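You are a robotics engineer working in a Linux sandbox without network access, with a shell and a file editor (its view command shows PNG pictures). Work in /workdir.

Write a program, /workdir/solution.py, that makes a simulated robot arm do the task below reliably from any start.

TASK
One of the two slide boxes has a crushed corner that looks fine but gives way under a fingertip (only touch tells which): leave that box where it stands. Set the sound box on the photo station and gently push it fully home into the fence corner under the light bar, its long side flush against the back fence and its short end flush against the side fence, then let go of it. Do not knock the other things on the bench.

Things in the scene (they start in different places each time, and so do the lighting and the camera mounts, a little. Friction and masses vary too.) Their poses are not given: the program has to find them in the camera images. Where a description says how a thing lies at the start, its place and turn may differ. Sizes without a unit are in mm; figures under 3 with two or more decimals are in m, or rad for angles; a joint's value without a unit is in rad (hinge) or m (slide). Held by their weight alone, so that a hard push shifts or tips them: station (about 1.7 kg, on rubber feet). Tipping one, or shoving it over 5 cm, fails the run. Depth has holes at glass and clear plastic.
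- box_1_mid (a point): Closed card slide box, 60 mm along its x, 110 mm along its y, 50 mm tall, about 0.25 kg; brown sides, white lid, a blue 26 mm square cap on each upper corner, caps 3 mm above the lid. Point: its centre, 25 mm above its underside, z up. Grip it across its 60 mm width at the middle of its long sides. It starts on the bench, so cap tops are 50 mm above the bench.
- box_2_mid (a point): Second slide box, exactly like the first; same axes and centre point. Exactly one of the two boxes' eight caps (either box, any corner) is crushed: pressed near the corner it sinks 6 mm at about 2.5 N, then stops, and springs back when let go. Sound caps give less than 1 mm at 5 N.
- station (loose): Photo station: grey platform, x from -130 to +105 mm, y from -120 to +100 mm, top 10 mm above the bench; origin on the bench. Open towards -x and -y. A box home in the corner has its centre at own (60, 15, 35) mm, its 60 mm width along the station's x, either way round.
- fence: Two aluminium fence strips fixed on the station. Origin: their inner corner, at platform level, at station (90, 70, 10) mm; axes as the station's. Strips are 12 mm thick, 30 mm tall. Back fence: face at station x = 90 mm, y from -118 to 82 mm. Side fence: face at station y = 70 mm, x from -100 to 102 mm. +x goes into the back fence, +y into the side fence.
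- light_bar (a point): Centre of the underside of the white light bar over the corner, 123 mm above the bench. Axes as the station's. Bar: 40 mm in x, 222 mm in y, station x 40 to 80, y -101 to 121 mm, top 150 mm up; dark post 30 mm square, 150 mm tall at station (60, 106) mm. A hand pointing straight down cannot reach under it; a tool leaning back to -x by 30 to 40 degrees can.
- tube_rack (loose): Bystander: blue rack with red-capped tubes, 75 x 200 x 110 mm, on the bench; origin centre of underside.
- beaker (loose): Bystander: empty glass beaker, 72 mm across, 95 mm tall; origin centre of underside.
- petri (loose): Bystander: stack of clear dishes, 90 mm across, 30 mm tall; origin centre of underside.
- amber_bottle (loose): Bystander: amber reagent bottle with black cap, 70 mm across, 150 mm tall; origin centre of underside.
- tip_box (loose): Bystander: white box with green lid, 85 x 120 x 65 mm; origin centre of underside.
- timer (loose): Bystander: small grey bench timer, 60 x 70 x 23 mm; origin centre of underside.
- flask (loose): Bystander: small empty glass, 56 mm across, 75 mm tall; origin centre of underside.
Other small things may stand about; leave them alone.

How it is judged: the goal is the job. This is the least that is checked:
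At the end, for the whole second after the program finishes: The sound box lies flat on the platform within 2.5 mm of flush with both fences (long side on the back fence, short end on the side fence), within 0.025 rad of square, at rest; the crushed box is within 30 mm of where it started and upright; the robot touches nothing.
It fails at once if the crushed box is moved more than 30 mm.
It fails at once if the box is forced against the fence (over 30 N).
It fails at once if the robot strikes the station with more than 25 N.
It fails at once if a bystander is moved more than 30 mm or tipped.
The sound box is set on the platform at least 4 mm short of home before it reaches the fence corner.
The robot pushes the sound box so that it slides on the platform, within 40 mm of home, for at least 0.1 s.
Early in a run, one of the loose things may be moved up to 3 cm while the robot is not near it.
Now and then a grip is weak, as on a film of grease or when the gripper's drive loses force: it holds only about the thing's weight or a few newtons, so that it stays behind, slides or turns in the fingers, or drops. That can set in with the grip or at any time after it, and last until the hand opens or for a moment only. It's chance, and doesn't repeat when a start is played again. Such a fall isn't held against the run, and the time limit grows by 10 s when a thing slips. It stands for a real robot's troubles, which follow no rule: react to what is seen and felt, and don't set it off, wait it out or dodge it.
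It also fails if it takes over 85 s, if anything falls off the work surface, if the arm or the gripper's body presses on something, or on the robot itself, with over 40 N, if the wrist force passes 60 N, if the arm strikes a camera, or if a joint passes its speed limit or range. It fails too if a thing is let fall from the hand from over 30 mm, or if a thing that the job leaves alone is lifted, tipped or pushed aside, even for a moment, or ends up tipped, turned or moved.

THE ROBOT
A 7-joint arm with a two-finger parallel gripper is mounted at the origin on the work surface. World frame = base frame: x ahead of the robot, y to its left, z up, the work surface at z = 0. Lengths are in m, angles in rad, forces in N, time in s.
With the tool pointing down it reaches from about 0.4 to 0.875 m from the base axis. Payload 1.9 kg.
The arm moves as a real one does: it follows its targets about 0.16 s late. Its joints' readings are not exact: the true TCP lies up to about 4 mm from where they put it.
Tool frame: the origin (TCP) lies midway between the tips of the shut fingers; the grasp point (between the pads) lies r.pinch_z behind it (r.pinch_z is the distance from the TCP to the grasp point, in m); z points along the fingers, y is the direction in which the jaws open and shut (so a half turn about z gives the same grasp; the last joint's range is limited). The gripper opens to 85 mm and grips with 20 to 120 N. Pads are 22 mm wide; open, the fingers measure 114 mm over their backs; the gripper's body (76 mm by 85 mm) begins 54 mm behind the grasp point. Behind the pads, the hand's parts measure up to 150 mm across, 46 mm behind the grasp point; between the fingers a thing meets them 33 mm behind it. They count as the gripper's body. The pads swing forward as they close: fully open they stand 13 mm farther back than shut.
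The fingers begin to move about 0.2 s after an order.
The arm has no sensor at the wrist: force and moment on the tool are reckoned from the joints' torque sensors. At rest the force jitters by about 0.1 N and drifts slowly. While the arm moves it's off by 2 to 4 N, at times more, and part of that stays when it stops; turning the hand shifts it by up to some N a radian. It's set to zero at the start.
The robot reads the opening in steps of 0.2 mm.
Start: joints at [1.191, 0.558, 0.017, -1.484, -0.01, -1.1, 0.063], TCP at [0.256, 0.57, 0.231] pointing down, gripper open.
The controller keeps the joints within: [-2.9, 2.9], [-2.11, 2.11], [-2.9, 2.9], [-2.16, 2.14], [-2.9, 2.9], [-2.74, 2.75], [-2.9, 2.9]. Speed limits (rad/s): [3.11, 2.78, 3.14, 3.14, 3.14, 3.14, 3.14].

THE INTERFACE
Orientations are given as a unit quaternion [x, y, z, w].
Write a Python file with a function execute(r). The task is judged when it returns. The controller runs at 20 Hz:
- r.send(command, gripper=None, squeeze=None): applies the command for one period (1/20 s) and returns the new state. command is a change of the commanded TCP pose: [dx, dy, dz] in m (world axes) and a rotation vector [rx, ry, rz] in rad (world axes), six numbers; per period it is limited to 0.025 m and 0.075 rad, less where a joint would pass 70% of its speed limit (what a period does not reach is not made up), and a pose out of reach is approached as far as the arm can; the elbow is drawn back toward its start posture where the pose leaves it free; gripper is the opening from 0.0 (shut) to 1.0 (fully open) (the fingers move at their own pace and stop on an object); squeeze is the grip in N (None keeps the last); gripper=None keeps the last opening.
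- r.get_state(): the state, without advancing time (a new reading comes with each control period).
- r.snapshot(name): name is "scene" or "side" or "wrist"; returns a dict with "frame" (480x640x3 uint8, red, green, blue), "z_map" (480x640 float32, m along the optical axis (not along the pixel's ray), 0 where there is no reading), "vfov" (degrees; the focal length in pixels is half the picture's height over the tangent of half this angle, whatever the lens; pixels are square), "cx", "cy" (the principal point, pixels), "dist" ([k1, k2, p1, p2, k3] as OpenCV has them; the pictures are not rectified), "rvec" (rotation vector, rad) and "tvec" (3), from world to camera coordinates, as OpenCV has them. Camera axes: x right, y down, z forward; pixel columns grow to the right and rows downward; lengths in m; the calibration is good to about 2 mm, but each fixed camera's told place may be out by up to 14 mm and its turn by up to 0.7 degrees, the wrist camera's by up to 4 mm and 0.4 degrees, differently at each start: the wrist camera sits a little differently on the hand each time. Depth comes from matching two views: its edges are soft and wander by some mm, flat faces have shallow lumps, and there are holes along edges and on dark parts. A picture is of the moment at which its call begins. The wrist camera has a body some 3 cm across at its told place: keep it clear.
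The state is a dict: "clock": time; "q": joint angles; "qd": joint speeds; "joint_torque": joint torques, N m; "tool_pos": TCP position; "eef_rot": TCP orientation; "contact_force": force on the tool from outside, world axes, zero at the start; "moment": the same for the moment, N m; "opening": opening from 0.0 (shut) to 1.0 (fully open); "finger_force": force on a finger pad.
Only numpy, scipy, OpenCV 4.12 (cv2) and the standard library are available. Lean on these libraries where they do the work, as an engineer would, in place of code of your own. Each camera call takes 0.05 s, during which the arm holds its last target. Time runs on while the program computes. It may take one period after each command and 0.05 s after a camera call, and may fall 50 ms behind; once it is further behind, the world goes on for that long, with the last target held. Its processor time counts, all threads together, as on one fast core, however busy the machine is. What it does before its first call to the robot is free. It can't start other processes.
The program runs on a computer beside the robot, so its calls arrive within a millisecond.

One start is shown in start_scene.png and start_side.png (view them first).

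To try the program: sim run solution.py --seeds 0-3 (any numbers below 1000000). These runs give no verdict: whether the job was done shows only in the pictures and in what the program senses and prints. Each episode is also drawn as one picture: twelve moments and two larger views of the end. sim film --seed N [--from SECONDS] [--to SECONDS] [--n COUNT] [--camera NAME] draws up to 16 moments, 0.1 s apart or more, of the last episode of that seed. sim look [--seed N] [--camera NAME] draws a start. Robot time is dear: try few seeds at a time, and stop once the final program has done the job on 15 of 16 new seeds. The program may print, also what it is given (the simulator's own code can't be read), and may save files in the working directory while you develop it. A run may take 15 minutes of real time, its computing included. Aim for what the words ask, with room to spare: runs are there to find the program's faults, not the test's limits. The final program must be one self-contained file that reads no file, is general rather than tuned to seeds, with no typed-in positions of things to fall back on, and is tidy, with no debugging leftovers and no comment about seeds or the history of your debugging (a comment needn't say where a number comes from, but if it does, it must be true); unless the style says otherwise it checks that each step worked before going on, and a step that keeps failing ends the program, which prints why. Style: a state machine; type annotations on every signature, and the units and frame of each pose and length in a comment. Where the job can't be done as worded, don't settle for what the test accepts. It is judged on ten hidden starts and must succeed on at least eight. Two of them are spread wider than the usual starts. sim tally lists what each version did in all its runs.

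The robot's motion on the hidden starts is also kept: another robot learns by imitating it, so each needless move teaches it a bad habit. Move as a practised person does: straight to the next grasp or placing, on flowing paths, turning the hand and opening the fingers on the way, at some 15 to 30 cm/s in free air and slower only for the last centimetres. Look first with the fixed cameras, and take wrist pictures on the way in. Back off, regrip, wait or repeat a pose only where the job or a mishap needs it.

View /workdir/start_scene.png

View /workdir/start_side.png

```bash
cd /workdir; ls -la; sim --help; sim run --help; sim look --help; sim film --help; nproc; python3 -c "import cv2,scipy,numpy;print(cv2.__version__,scipy.__version__,numpy.__version__)"; python3 -c "import matplotlib"
```

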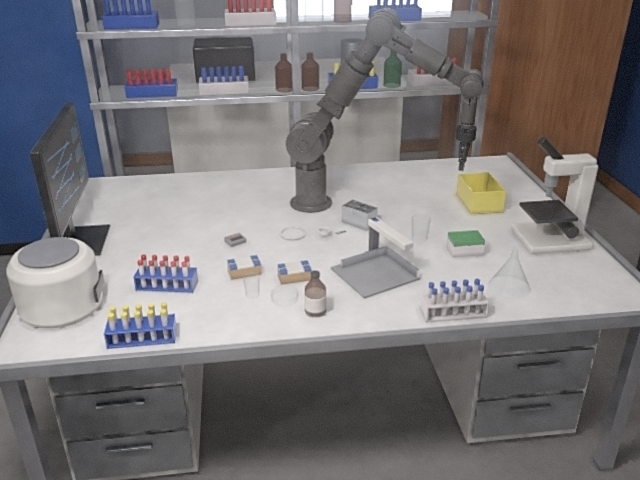

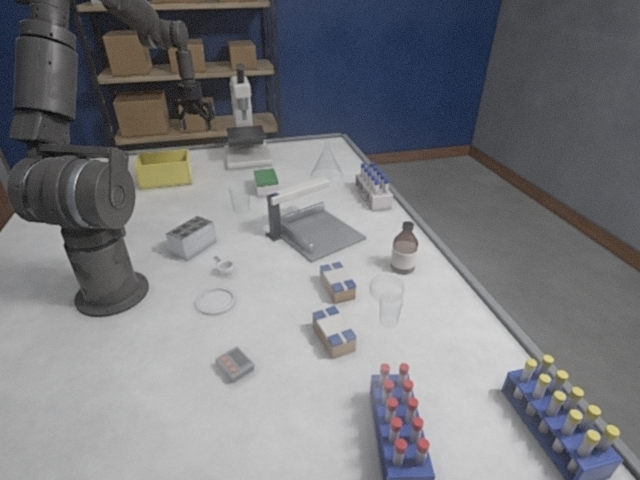

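```text
total 824
drwxr-xr-x  3 agent agent   4096 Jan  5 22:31 .
drwxr-xr-x 23 root  root    4096 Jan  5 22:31 ..
drwxr-xr-x  2 agent agent   4096 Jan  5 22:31 pics
-rw-r--r--  1 agent agent 406502 Jan  1  1970 start_scene.png
-rw-r--r--  1 agent agent 419409 Jan  1  1970 start_side.png
usage: sim [-h] {run,look,film,tally} ...

positional arguments:
  {run,look,film,tally}

options:
  -h, --help            show this help message and exit
usage: sim run [-h] [--seeds SEEDS] [--film] program

positional arguments:
  program

options:
  -h, --help     show this help message and exit
  --seeds SEEDS
  --film
usage: sim look [-h] [--seed SEED] [--camera CAMERA]

options:
  -h, --help       show this help message and exit
  --seed SEED
  --camera CAMERA
usage: sim film [-h] [--seed SEED] [--from START] [--to STOP] [--n N]
                [--camera CAMERA]

options:
  -h, --help       show this help message and exit
  --seed SEED
  --from START
  --to STOP
  --n N
  --camera CAMERA
4
4.12.0 1.16.1 2.3.5
Traceback (most recent call last):
  File "<string>", line 1, in <module>
    import matplotlib
ModuleNotFoundError: No module named 'matplotlib'
```

```bash
cd /workdir; mkdir -p data; cat > cap.py <<'E'
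import numpy as np, pickle, time, os
def execute(r):
    d={n:r.snapshot(n) for n in ("scene","side","wrist")}
    d['state']=r.get_state()
    print(r.pinch_z, d['state'], [a for a in dir(r) if not a.startswith('_')])
    for n in ("scene","side","wrist"):
        print(n,{k:v for k,v in d[n].items() if k not in('frame','z_map')})
    tag=abs(hash(d['scene']['frame'].tobytes()))%100000
    print('tag',tag)
    pickle.dump(d,open(f'data/cap_{tag}.pkl','wb'))
E
time sim run cap.py --seeds 0-1; ls pics data; sim look --seed 2
```

```text
seed 0: ran (1.45 s)
  peaks (forces smoothed over 0.04 s; joint_speed as a share of its limit): {'wrist_N': 0.09, 'joint_speed': 0.0}
  printed:
    0.0187 {'clock': 0.15, 'q': array([ 1.19119424,  0.55780945,  0.01738834, -1.48484628, -0.01020404,
           -1.09959484,  0.06259472]), 'qd': array([ 3.73852076e-04, -5.60207286e-03, -6.27115370e-04,  6.43151667e-04,
            1.65698257e-03,  3.83718433e-04,  8.67594455e-05]), 'joint_torque': array([-2.21262057e-02, -7.11587324e+01, -2.42068017e+00,  2.06662585e+01,
           -7.37588600e-01,  1.03786488e-01, -1.75377884e-03]), 'tool_pos': array([0.25627709, 0.56975159, 0.23106455]), 'eef_rot': array([ 8.39734189e-01,  5.42997614e-01, -2.62555233e-04,  1.22931816e-04]), 'contact_force': array([-0.15067173, -0.2746578 ,  0.00542835]), 'moment': array([-0.04923112,  0.01820247,  0.01315055]), 'finger_force': 0.0, 'opening': 1.0008196721311475} ['Unreachable', 'get_state', 'pinch_z', 'send', 'snapshot']
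    scene {'vfov': 41.16100036890011, 'cx': 319.01448878432234, 'cy': 237.80101382692348, 'dist': array([0.03980237, 0.        , 0.        , 0.        , 0.        ]), 'rvec': array([ 1.67356425,  1.45783487, -0.82127283]), 'tvec': array([-0.07108161, -0.17927324,  2.77085093])}
    side {'vfov': 60.03876642430872, 'cx': 314.9948659595778, 'cy': 243.80667096229692, 'dist': array([0.0070743, 0.       , 0.       , 0.       , 0.       ]), 'rvec': array([ 2.13763582, -0.23116536,  0.12745602]), 'tvec': array([-0.55394817,  0.12673958,  1.11629611])}
    wrist {'vfov': 65.73659890247325, 'cx': 315.81752443271455, 'cy': 239.8428632516503, 'dist': array([-0.01576362,  0.        ,  0.        ,  0.        ,  0.        ]), 'rvec': array([-2.75882899,  0.59258822,  0.09642908]), 'tvec': array([0.00542421, 0.55008121, 0.57984167])}
    tag 58136
seed 1: ran (1.45 s)
  peaks (forces smoothed over 0.04 s; joint_speed as a share of its limit): {'wrist_N': 0.09, 'joint_speed': 0.0}
  printed:
    0.0187 {'clock': 0.15, 'q': array([ 1.19120633,  0.55780456,  0.01737794, -1.48479137, -0.01020986,
           -1.09959587,  0.06258115]), 'qd': array([-0.00105762, -0.00597943, -0.00076954, -0.00114178, -0.00049855,
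           -0.00045998,  0.00031653]), 'joint_torque': array([-3.53483098e-01, -7.12702946e+01, -2.67975529e+00,  2.06701359e+01,
           -8.00936626e-01,  5.55854924e-02,  2.93965223e-02]), 'tool_pos': array([0.25628691, 0.56977676, 0.23108789]), 'eef_rot': array([ 8.39729047e-01,  5.43005581e-01, -2.35691699e-04,  1.09932632e-04]), 'contact_force': array([-4.97744160e-01, -2.22745607e-04, -1.78014688e-01]), 'moment': array([-0.01537021,  0.02317186,  0.02783081]), 'finger_force': 0.0, 'opening': 1.0008196721311475} ['Unreachable', 'get_state', 'pinch_z', 'send', 'snapshot']
    scene {'vfov': 41.16100036890011, 'cx': 319.01448878432234, 'cy': 237.80101382692348, 'dist': array([0.03980237, 0.        , 0.        , 0.        , 0.        ]), 'rvec': array([ 1.67278198,  1.44759806, -0.81885396]), 'tvec': array([-0.07353576, -0.20784367,  2.75597356])}
    side {'vfov': 60.03876642430872, 'cx': 314.9948659595778, 'cy': 243.80667096229692, 'dist': array([0.0070743, 0.       , 0.       , 0.       , 0.       ]), 'rvec': array([ 2.14917963, -0.27260269,  0.10946726]), 'tvec': array([-0.54985742,  0.14723119,  1.11411232])}
    wrist {'vfov': 65.73659890247325, 'cx': 315.81752443271455, 'cy': 239.8428632516503, 'dist': array([-0.01576362,  0.        ,  0.        ,  0.        ,  0.        ]), 'rvec': array([-2.75882899,  0.59258822,  0.09642908]), 'tvec': array([0.00542363, 0.55008083, 0.57984293])}
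    tag 75814
2 run
data:
cap_58136.pkl
cap_75814.pkl

pics:
picture: /workdir/pics/look_1.png

real	0m2.580s
user	0m0.012s
sys	0m0.008s
```

```bash
cd /workdir; mv data/cap_58136.pkl data/s0.pkl; mv data/cap_75814.pkl data/s1.pkl; sed -i '/print(r.pinch/d;/for n in ("scene","side","wrist"):$/d;/print(n,/d' cap.py; sim run cap.py --seeds 2-15 | awk '/^seed/{s=$2; sub(":","",s)} /tag/{print "mv data/cap_"$2".pkl data/s"s".pkl"}' | sh; ls data
cat > mont.py <<'E'
import pickle,cv2,numpy as np
for cam,crop in(('side',(slice(100,480),slice(100,600))),('scene',(slice(150,380),slice(80,580)))):
    ims=[]
    for s in range(16):
        d=pickle.load(open(f'data/s{s}.pkl','rb'))
        im=d[cam]['frame'][crop][...,::-1].copy(); cv2.putText(im,str(s),(5,25),0,1,(0,0,255),2); ims.append(im)
    cv2.imwrite(f'pics/m_{cam}.png',np.vstack([np.hstack(ims[i:i+4]) for i in range(0,16,4)]))
d=pickle.load(open(f'data/s0.pkl','rb'))
rows=[]
for c in('scene','side','wrist'):
    z=d[c]['z_map']; R=cv2.Rodrigues(d[c]['rvec'])[0]; print(c,-R.T@d[c]['tvec'],R)
    zz=cv2.applyColorMap(((z*600)%256).astype(np.uint8),2); zz[z==0]=0
    rows.append(np.hstack([d[c]['frame'][...,::-1],zz]))
cv2.imwrite('pics/d.png',np.vstack(rows))
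from scipy.spatial.transform import Rotation as Ro
T=Ro.from_quat(d['state']['eef_rot']).as_matrix()
print(T, T.T@(-R.T@d[c]['tvec']-d['state']['tool_pos']), T.T@R.T)
E
python3 mont.py
```

View /workdir/pics/m_side.png

View /workdir/pics/m_scene.png

View /workdir/pics/d.png

```text
s0.pkl
s1.pkl
s10.pkl
s11.pkl
s12.pkl
s13.pkl
s14.pkl
s15.pkl
s2.pkl
s3.pkl
s4.pkl
s5.pkl
s6.pkl
s7.pkl
s8.pkl
s9.pkl
scene [ 2.46068735 -0.29670344  1.25371096] [[ 0.14296225  0.98967436  0.01031817]
 [ 0.50400739 -0.06382564 -0.86133782]
 [-0.85178539  0.12833922 -0.50792785]]
side [ 0.35405123 -0.96517283  0.71563093] [[ 0.97670935 -0.2145616   0.00147283]
 [-0.11576581 -0.53273404 -0.83832733]
 [ 0.18065748  0.81863164 -0.54516521]]
wrist [0.28494336 0.646598   0.3735685 ] [[ 9.11833885e-01 -4.10558907e-01  5.92521726e-04]
 [-3.89189129e-01 -8.63911165e-01  3.19670644e-01]
 [-1.30731744e-01 -2.91717128e-01 -9.47528537e-01]]
[[ 4.10307045e-01  9.11947386e-01 -3.07449845e-04]
 [ 9.11947257e-01 -4.10307153e-01 -4.91593828e-04]
 [-5.74456576e-04 -7.86736320e-05 -9.99999832e-01]] [ 0.08175999 -0.00539971 -0.14255052] [[-2.76542158e-04 -9.47712095e-01 -3.19126476e-01]
 [ 9.99999737e-01 -4.76227858e-04  5.47697631e-04]
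 [-6.71036588e-04 -3.19126241e-01  9.47711977e-01]]
```

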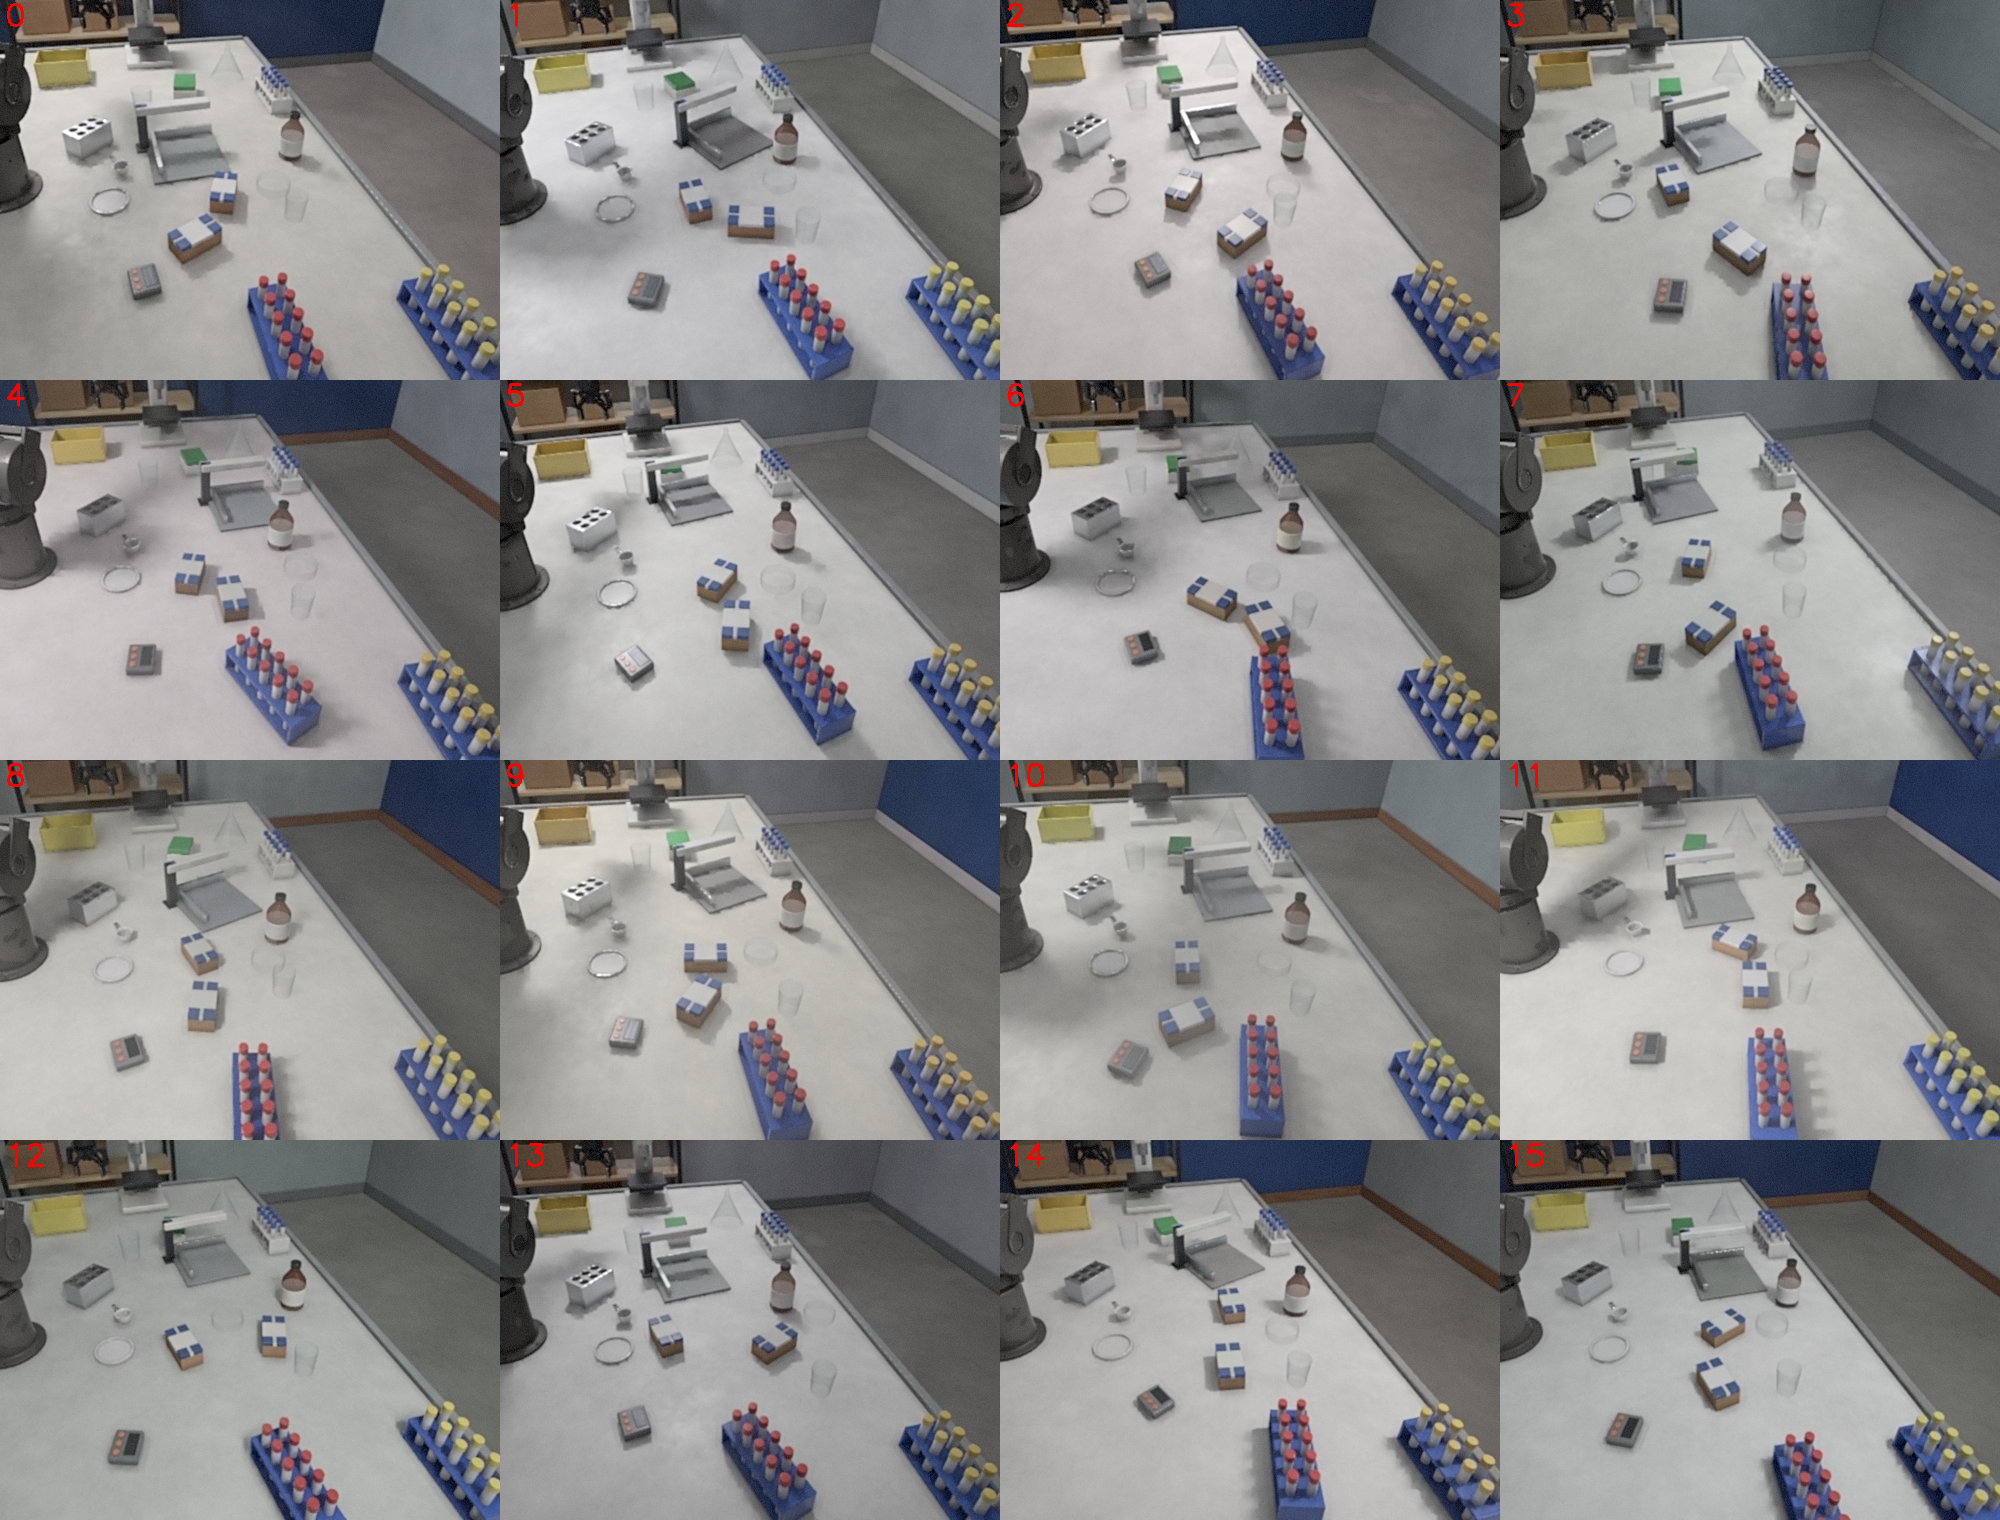

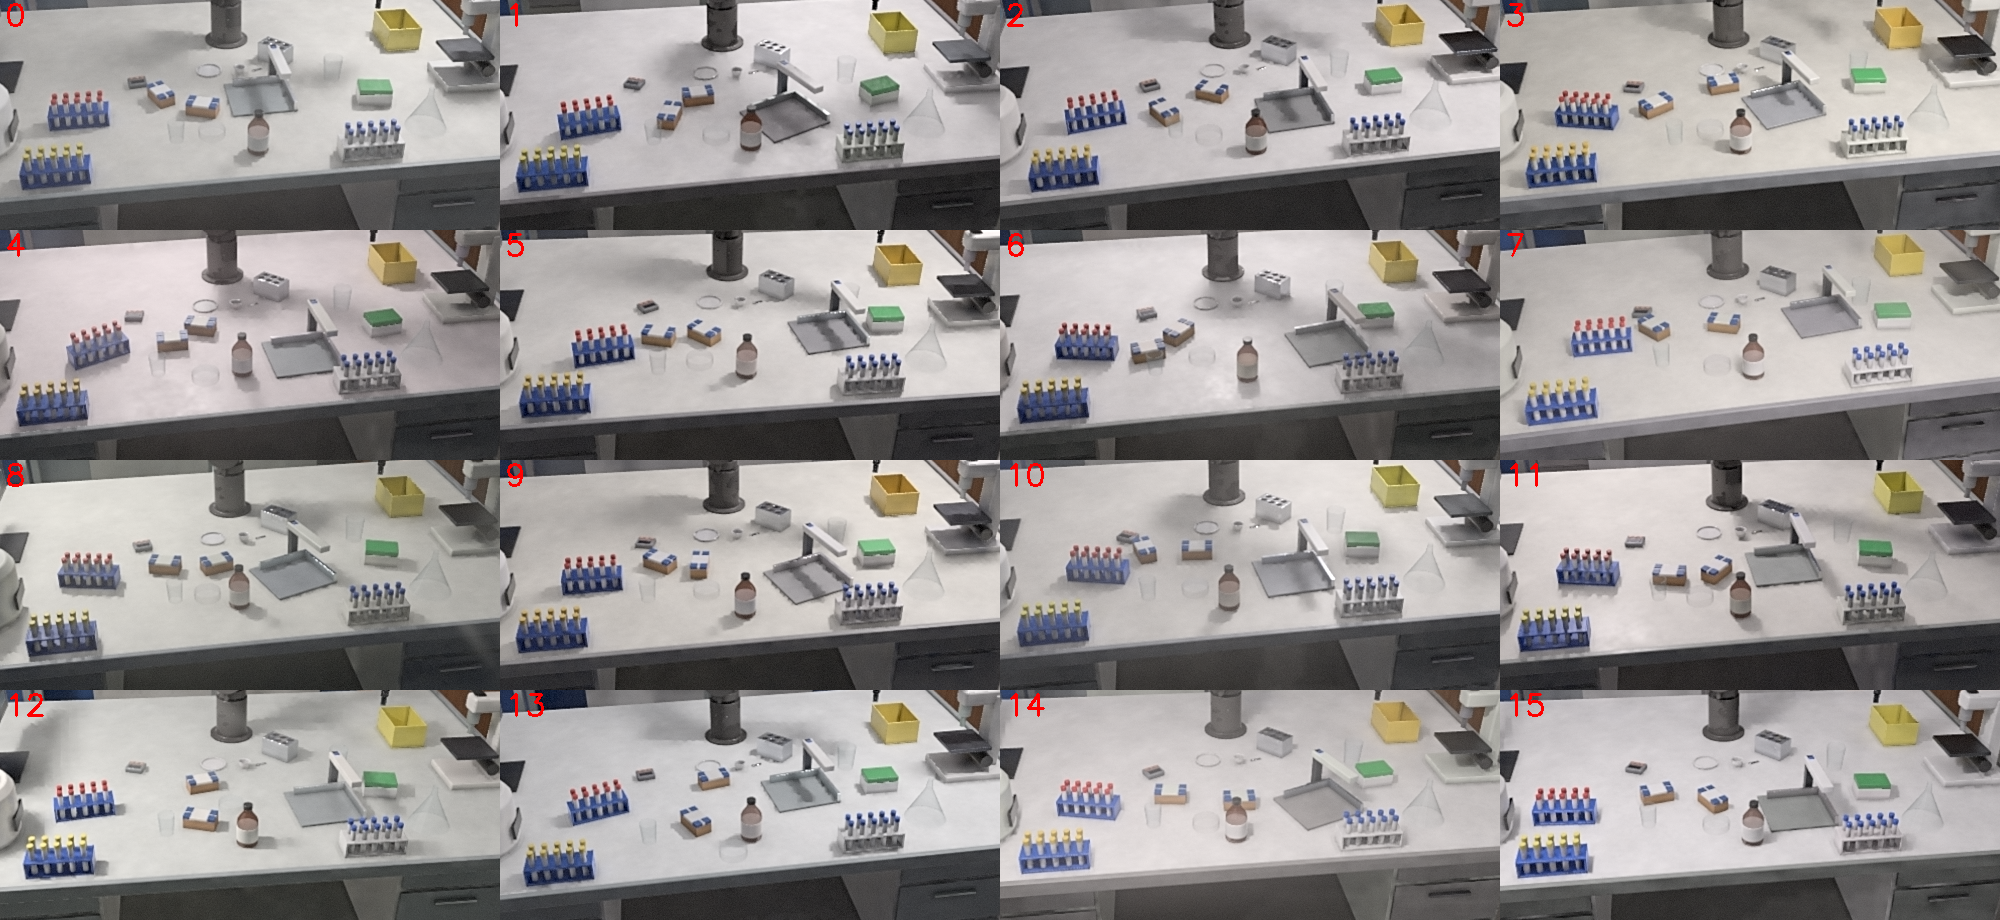

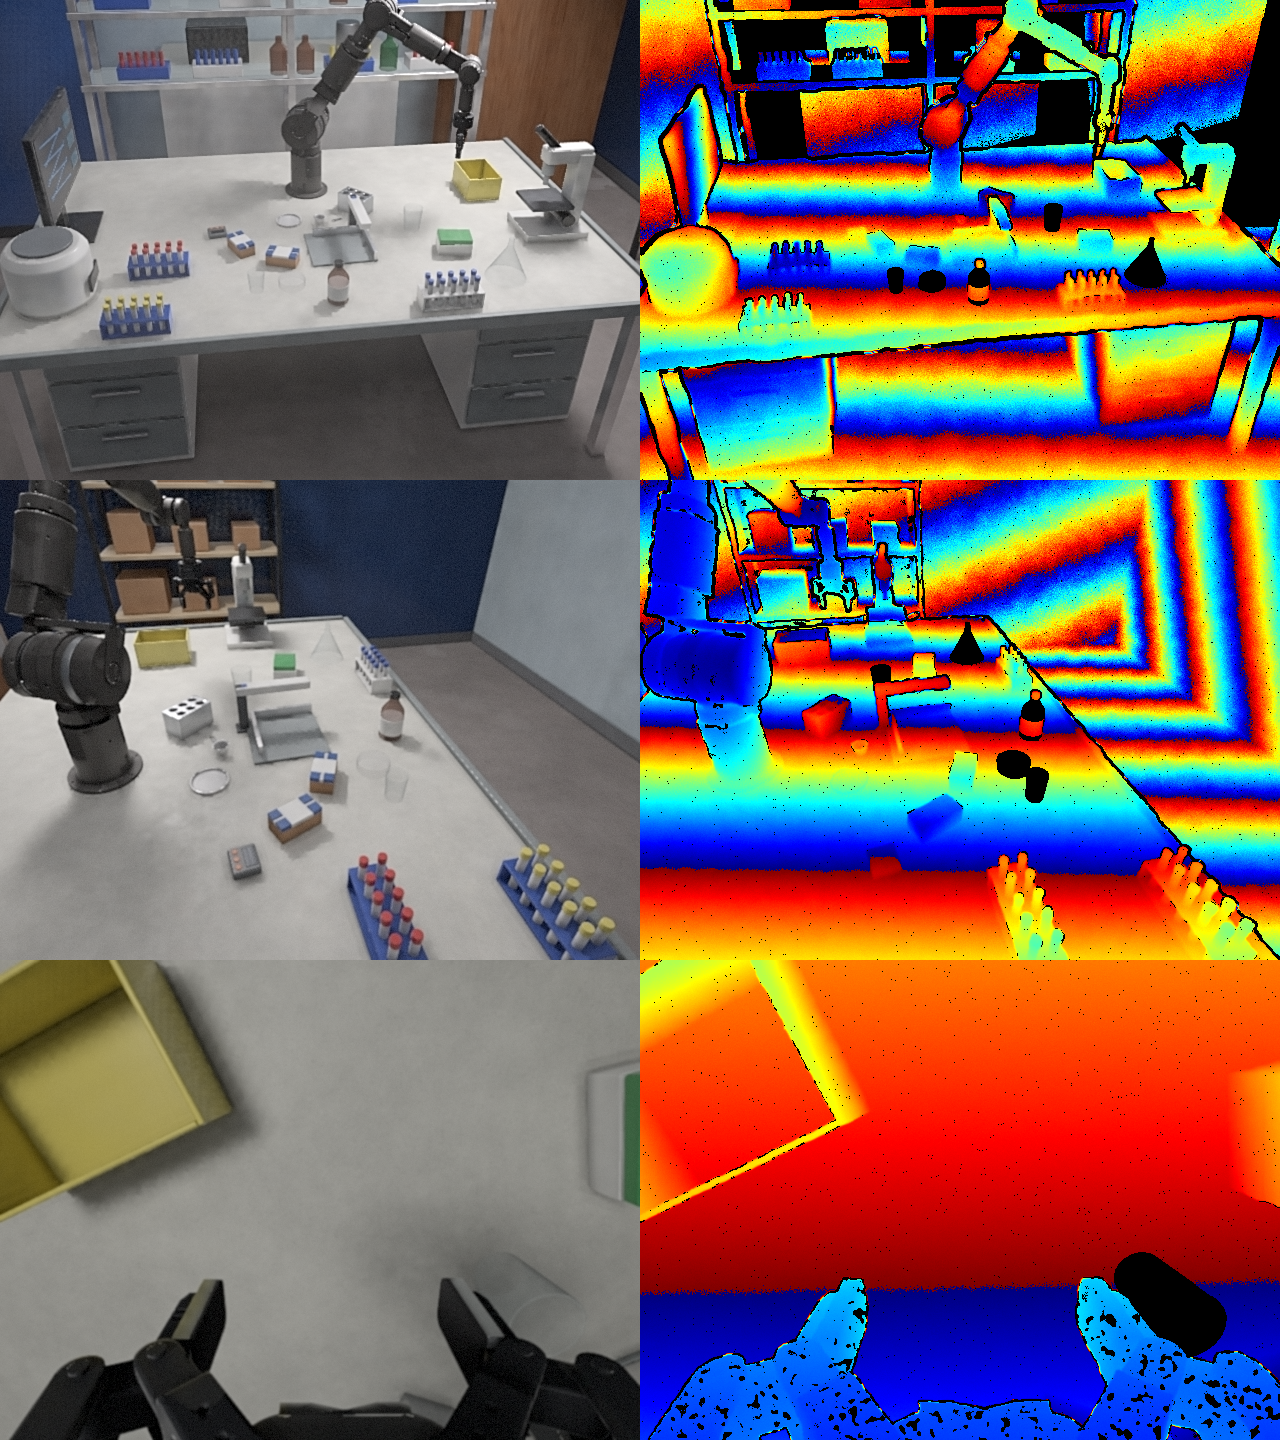

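```bash
cd /workdir; cat > td.py <<'E'
import pickle,cv2,numpy as np,time
def cloud(s):
    f=240/np.tan(np.radians(s['vfov'])/2);K=np.array([[f,0,s['cx']],[0,f,s['cy']],[0,0,1]])
    u,v=np.meshgrid(np.arange(640.),np.arange(480.))
    n=cv2.undistortPoints(np.dstack([u,v]).reshape(-1,1,2),K,s['dist']).reshape(480,640,2)
    R=cv2.Rodrigues(s['rvec'])[0]
    return (np.dstack([n,np.ones((480,640))])*s['z_map'][...,None]-s['tvec'])@R
if __name__=='__main__':
  rows=[]
  for sd in (0,6,14):
    d=pickle.load(open(f'data/s{sd}.pkl','rb'));row=[]
    for c in('side','scene'):
        P=cloud(d[c]);ok=(d[c]['z_map']>0)&(P[...,0]>.2)&(P[...,0]<1.0)&(abs(P[...,1])<.55)&(P[...,2]<.2)
        p=P[ok];col=d[c]['frame'][ok]
        A=np.c_[p[:,:2],np.ones(len(p))];w=np.array([0,0,np.median(p[:,2])])
        for t in(.015,.006,.004):
            m=abs(p[:,2]-A@w)<t;w=np.linalg.lstsq(A[m],p[m,2],rcond=None)[0]
        p[:,2]-=A@w;print(sd,c,w,p[m,2].std())
        o=np.argsort(p[:,2]);p=p[o];col=col[o]
        i=((p[:,0]-.2)/.004).astype(int);j=((.55-p[:,1])/.004).astype(int)
        H=np.zeros((276,201),np.uint8);C=np.zeros((276,201,3),np.uint8)
        H[j,i]=np.clip(p[:,2]*1500+20,1,255);C[j,i]=col[:,::-1]
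        Hc=cv2.applyColorMap(H,cv2.COLORMAP_TURBO);Hc[H==0]=0
        row+=[C,Hc]
    rows.append(np.hstack(row))
  cv2.imwrite('pics/td.png',cv2.resize(np.vstack(rows),None,fx=2,fy=2,interpolation=0))
E
python3 td.py
```

View /workdir/pics/td.png

```text
0 side [-0.00989278  0.00728165  0.00430883] 0.001639680493106225
0 scene [-0.01524686 -0.00165334  0.02758924] 0.0021284689674917097
6 side [0.00863474 0.00115262 0.00021829] 0.0016839675346546443
6 scene [-0.00034703 -0.00162976 -0.00604879] 0.002137320500775437
14 side [ 0.0046314  -0.00156585 -0.00844332] 0.001675425568995017
14 scene [ 0.85064812  0.0120979  -0.85129335] 0.0019017606204886238
```

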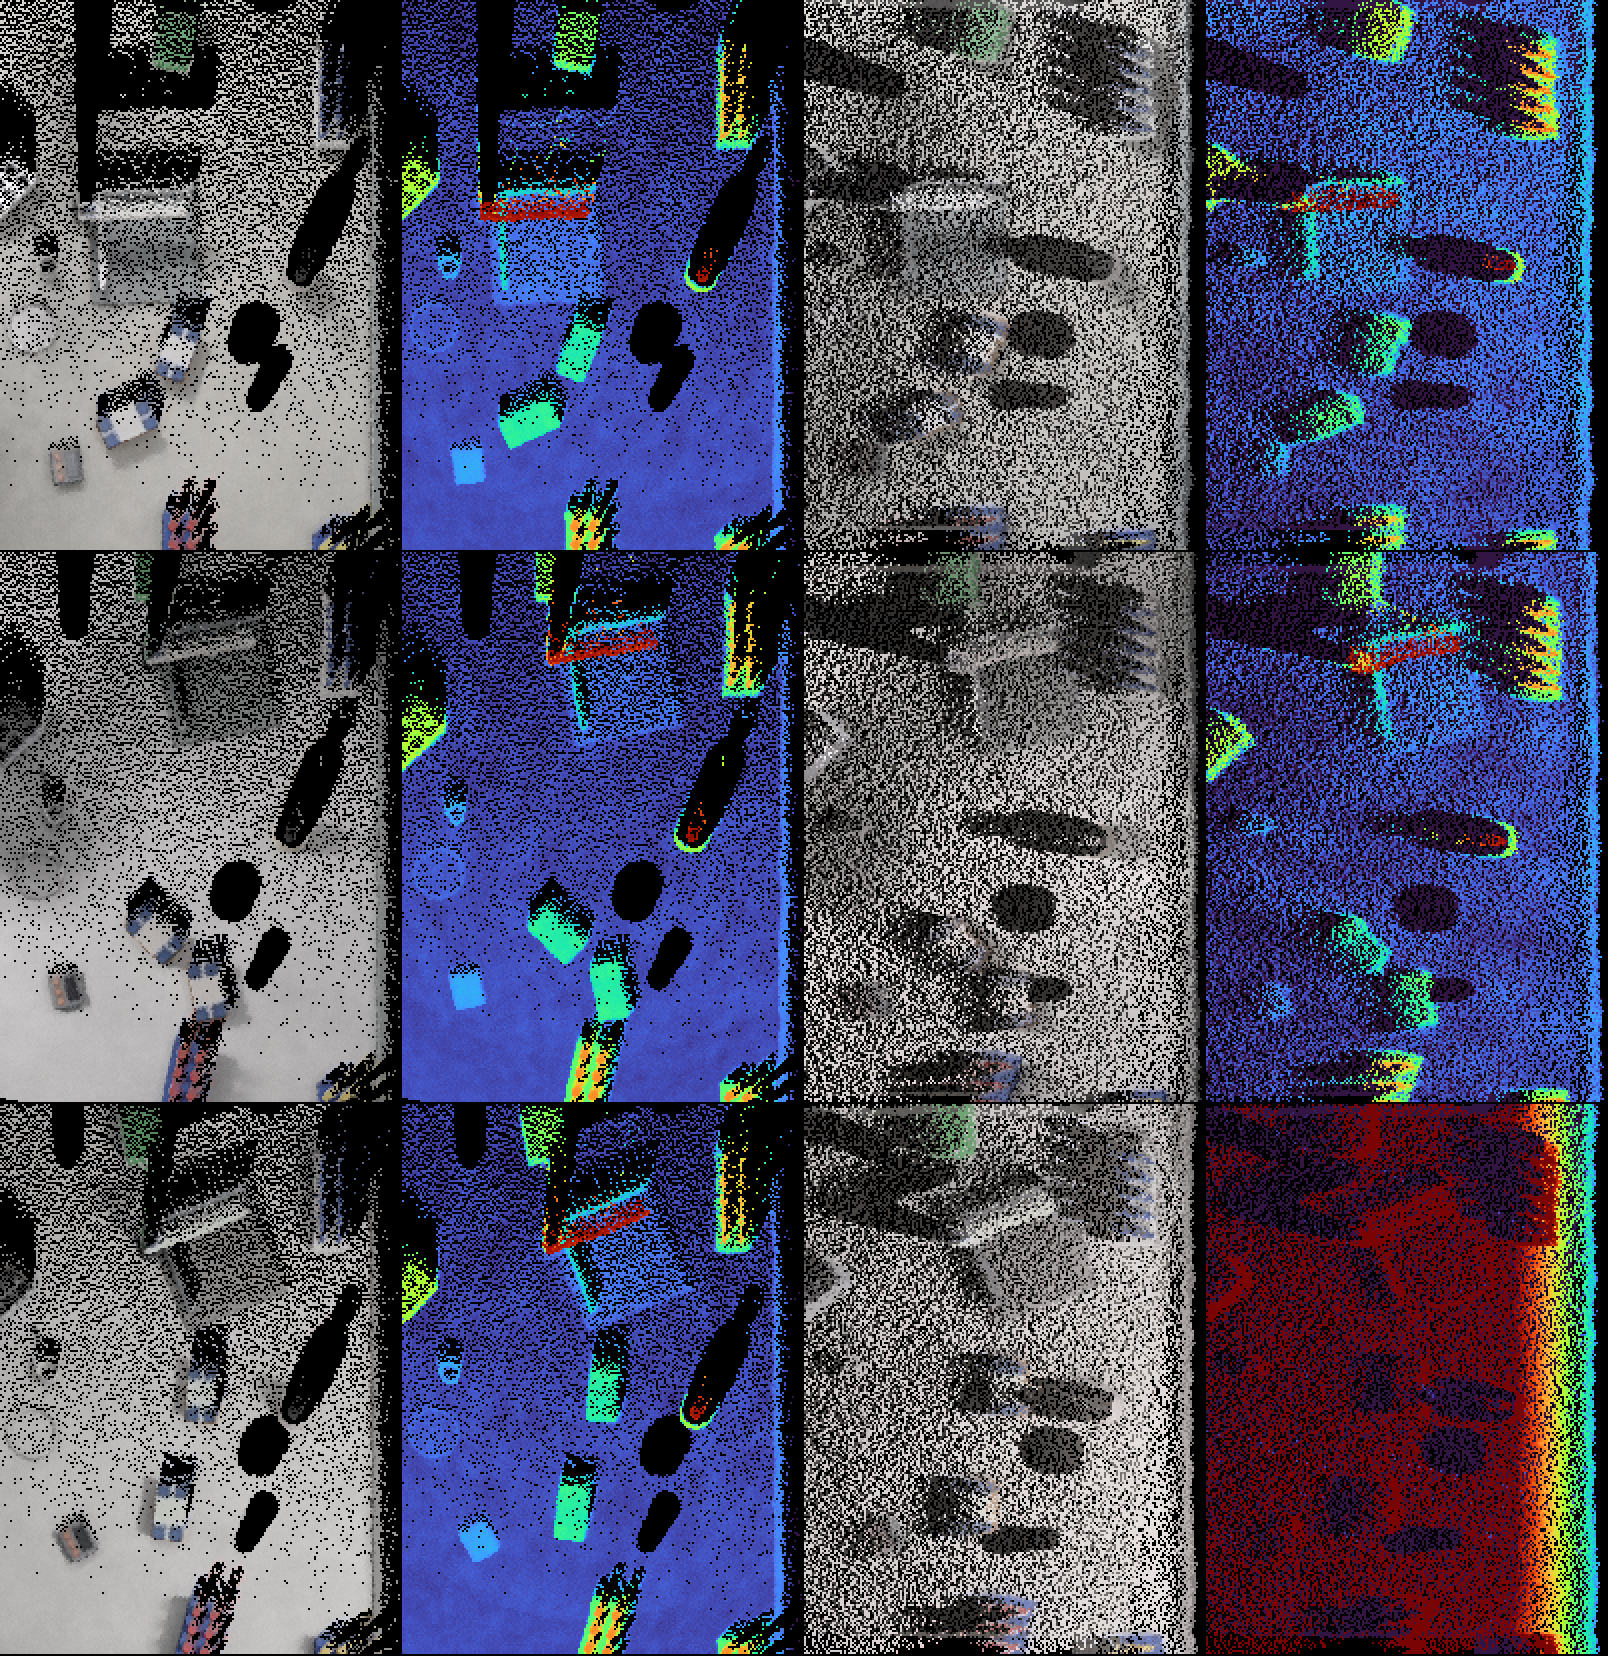

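```bash
cd /workdir; cat > per.py <<'E'
import cv2, numpy as np
from scipy.spatial.transform import Rotation
CELL=0.004; X0,Y0=0.2,-0.6; NX,NY=200,300
_R={}
def rays(s,step):
    k=(s['vfov'],s['cx'],step)
    if k not in _R:
        f=240/np.tan(np.radians(s['vfov'])/2);K=np.array([[f,0,s['cx']],[0,f,s['cy']],[0,0,1]])
        u,v=np.meshgrid(np.arange(0,640.,step),np.arange(0,480.,step))
        n=cv2.undistortPoints(np.dstack([u,v]).reshape(-1,1,2),K,s['dist']).reshape(*u.shape,2)
        _R[k]=np.dstack([n,np.ones(u.shape)]).astype(np.float32)
    return _R[k]
def cloud(s,step=1,level=True):
    z=s['z_map'][::step,::step];R=cv2.Rodrigues(s['rvec'])[0]
    P=cv2.transform(rays(s,step)*z[...,None],np.c_[R.T,-R.T@s['tvec']])
    ok=(z>0)&(P[...,0]>X0)&(P[...,0]<X0+NX*CELL-1e-4)&(abs(P[...,1])<-Y0-1e-4)&(P[...,2]<.2)&(P[...,2]>-.04)
    p=P[ok];c=s['frame'][::step,::step][ok]
    if level:
        q=p[::20];A=np.c_[q[:,:2],np.ones(len(q))];w=np.array([0,0,np.median(q[:,2])])
        for t in(.012,.006,.004):
            m=abs(q[:,2]-A@w)<t;w=np.linalg.lstsq(A[m],q[m,2],rcond=None)[0]
        p[:,2]-=p[:,:2]@w[:2]+w[2]
    return p,c
def grid(p):
    g=np.zeros((NX,NY),np.float32);g[((p[:,0]-X0)/CELL).astype(int),((p[:,1]-Y0)/CELL).astype(int)]=1
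    return cv2.morphologyEx(g,cv2.MORPH_CLOSE,np.ones((3,3)))
def blue(c):
    c=c.astype(np.float32);return (c[...,2]-c[...,0])/(c[...,2]+c[...,0]+10)
def local(n,yaw):
    a=np.arange(-n,n+1)*CELL;X,Y=np.meshgrid(a,a,indexing='ij');c,s=np.cos(yaw),np.sin(yaw)
    return c*X+s*Y,-s*X+c*Y
def unit(m): return (m/m.sum()).astype(np.float32)
def boxes(p,c):
    t=(p[:,2]>.040)&(p[:,2]<.058);b=blue(c)>.12
    caps=grid(p[t&b]);lid=grid(p[t&~b]);occ=grid(p[p[:,2]>.04]);tall=grid(p[p[:,2]>.065])
    S=[];yaws=np.arange(0,np.pi,np.pi/24)
    for yaw in yaws:
        x,y=np.abs(local(22,yaw));ins=(x<.03)&(y<.055);ring=(x<.048)&(y<.073)&~((x<.036)&(y<.061))
        S.append(.5*cv2.filter2D(caps,-1,unit(ins&(y>.029)&(x>.004))-unit(ins&(y<.025)))+.5*cv2.filter2D(lid-tall,-1,unit(ins&(y<.029)))-cv2.filter2D(occ,-1,unit(ring)))
    S=np.array(S);out=[]
    for _ in range(3):
        k,i,j=np.unravel_index(S.argmax(),S.shape);out.append([X0+(i+.5)*CELL,Y0+(j+.5)*CELL,yaws[k],S[k,i,j]]);S[:,max(i-14,0):i+15,max(j-14,0):j+15]=-1
    return np.array(out)
def station(p):
    z=p[:,2];L=[grid(p[(z>.118)&(z<.158)]),grid(p[(z>.022)&(z<.045)]),grid(p[(z>.006)&(z<.015)])]
    best=(-1,)
    for yaw in np.arange(0,2*np.pi,np.pi/24):
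        x,y=local(45,yaw);r=lambda a,b,c,d:(x>a)&(x<b)&(y>c)&(y<d)
        K=[r(.04,.08,-.101,.121),r(.088,.104,-.118,.082)|r(-.1,.102,.068,.084),r(-.13,.09,-.12,.07)]
        S=sum(cv2.filter2D(l,-1,unit(k)) for l,k in zip(L,K))/3
        i,j=np.unravel_index(S.argmax(),S.shape)
        if S[i,j]>best[0]:best=(S[i,j],X0+(i+.5)*CELL,Y0+(j+.5)*CELL,yaw)
    return np.array(best[1:]+best[:1])
E
cat > t1.py <<'E'
from per import *
import pickle,time
np.set_printoptions(precision=3,suppress=True,linewidth=200)
for s in range(16):
    d=pickle.load(open(f'data/s{s}.pkl','rb'));t=time.process_time();p,c=cloud(d['side']);b=boxes(p,c);t1=time.process_time();st=station(p)
    print(s,b[0],b[1],b[2,3].round(2),st,round(t1-t,2),round(time.process_time()-t1,2))
E
python3 t1.py
```

```text
0 [ 0.454 -0.294  1.963  0.908] [ 0.554 -0.15   2.749  0.838] 0.09 [0.478 0.07  1.571 0.924] 0.35 0.26
1 [ 0.59  -0.266  1.178  0.889] [ 0.474 -0.158  0.     0.861] 0.13 [0.618 0.138 1.963 0.865] 0.16 0.26
2 [ 0.582 -0.298  2.094  0.494] [ 0.474 -0.114  2.487  0.486] 0.06 [0.618 0.166 1.702 0.863] 0.16 0.26
3 [ 0.426 -0.07   0.131  0.848] [ 0.542 -0.326  0.524  0.596] 0.11 [0.57  0.134 1.833 0.885] 0.16 0.26
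4 [ 0.534 -0.25   0.     0.883] [ 0.446 -0.142  2.749  0.803] 0.12 [0.658 0.198 1.571 0.854] 0.16 0.26
5 [ 0.526 -0.306  2.749  0.9  ] [ 0.522 -0.146  2.356  0.8  ] 0.1 [0.526 0.318 1.702 0.846] 0.16 0.26
6 [ 0.51  -0.214  0.785  0.911] [ 0.614 -0.33   0.131  0.859] 0.1 [0.622 0.306 1.702 0.814] 0.16 0.26
7 [ 0.45  -0.33   2.225  0.907] [ 0.466 -0.074  2.749  0.847] 0.1 [0.454 0.294 1.702 0.906] 0.16 0.26
8 [ 0.474 -0.31   2.88   0.766] [ 0.498 -0.126  0.262  0.707] 0.09 [0.578 0.142 1.963 0.868] 0.16 0.26
9 [ 0.47  -0.282  2.487  0.725] [ 0.514 -0.142  1.44   0.68 ] 0.07 [0.614 0.234 1.963 0.867] 0.16 0.26
10 [ 0.438 -0.33   1.833  0.647] [ 0.466 -0.142  0.     0.545] 0.08 [0.634 0.178 1.702 0.869] 0.16 0.26
11 [ 0.586 -0.27   2.88   0.777] [ 0.574 -0.102  0.785  0.743] 0.11 [0.538 0.15  1.571 0.875] 0.16 0.26
12 [ 0.43  -0.154  0.262  0.847] [ 0.666 -0.174  2.749  0.819] 0.12 [0.578 0.278 1.702 0.864] 0.16 0.26
13 [ 0.674 -0.19   1.963  0.84 ] [ 0.398 -0.098  0.262  0.485] 0.09 [0.498 0.214 1.702 0.88 ] 0.16 0.26
14 [ 0.542 -0.266  3.011  0.862] [ 0.602 -0.03   0.     0.815] 0.11 [0.622 0.254 1.963 0.836] 0.16 0.26
15 [ 0.51  -0.298  0.262  0.897] [ 0.574 -0.102  1.963  0.875] 0.1 [0.634 0.194 1.571 0.895] 0.16 0.26
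```

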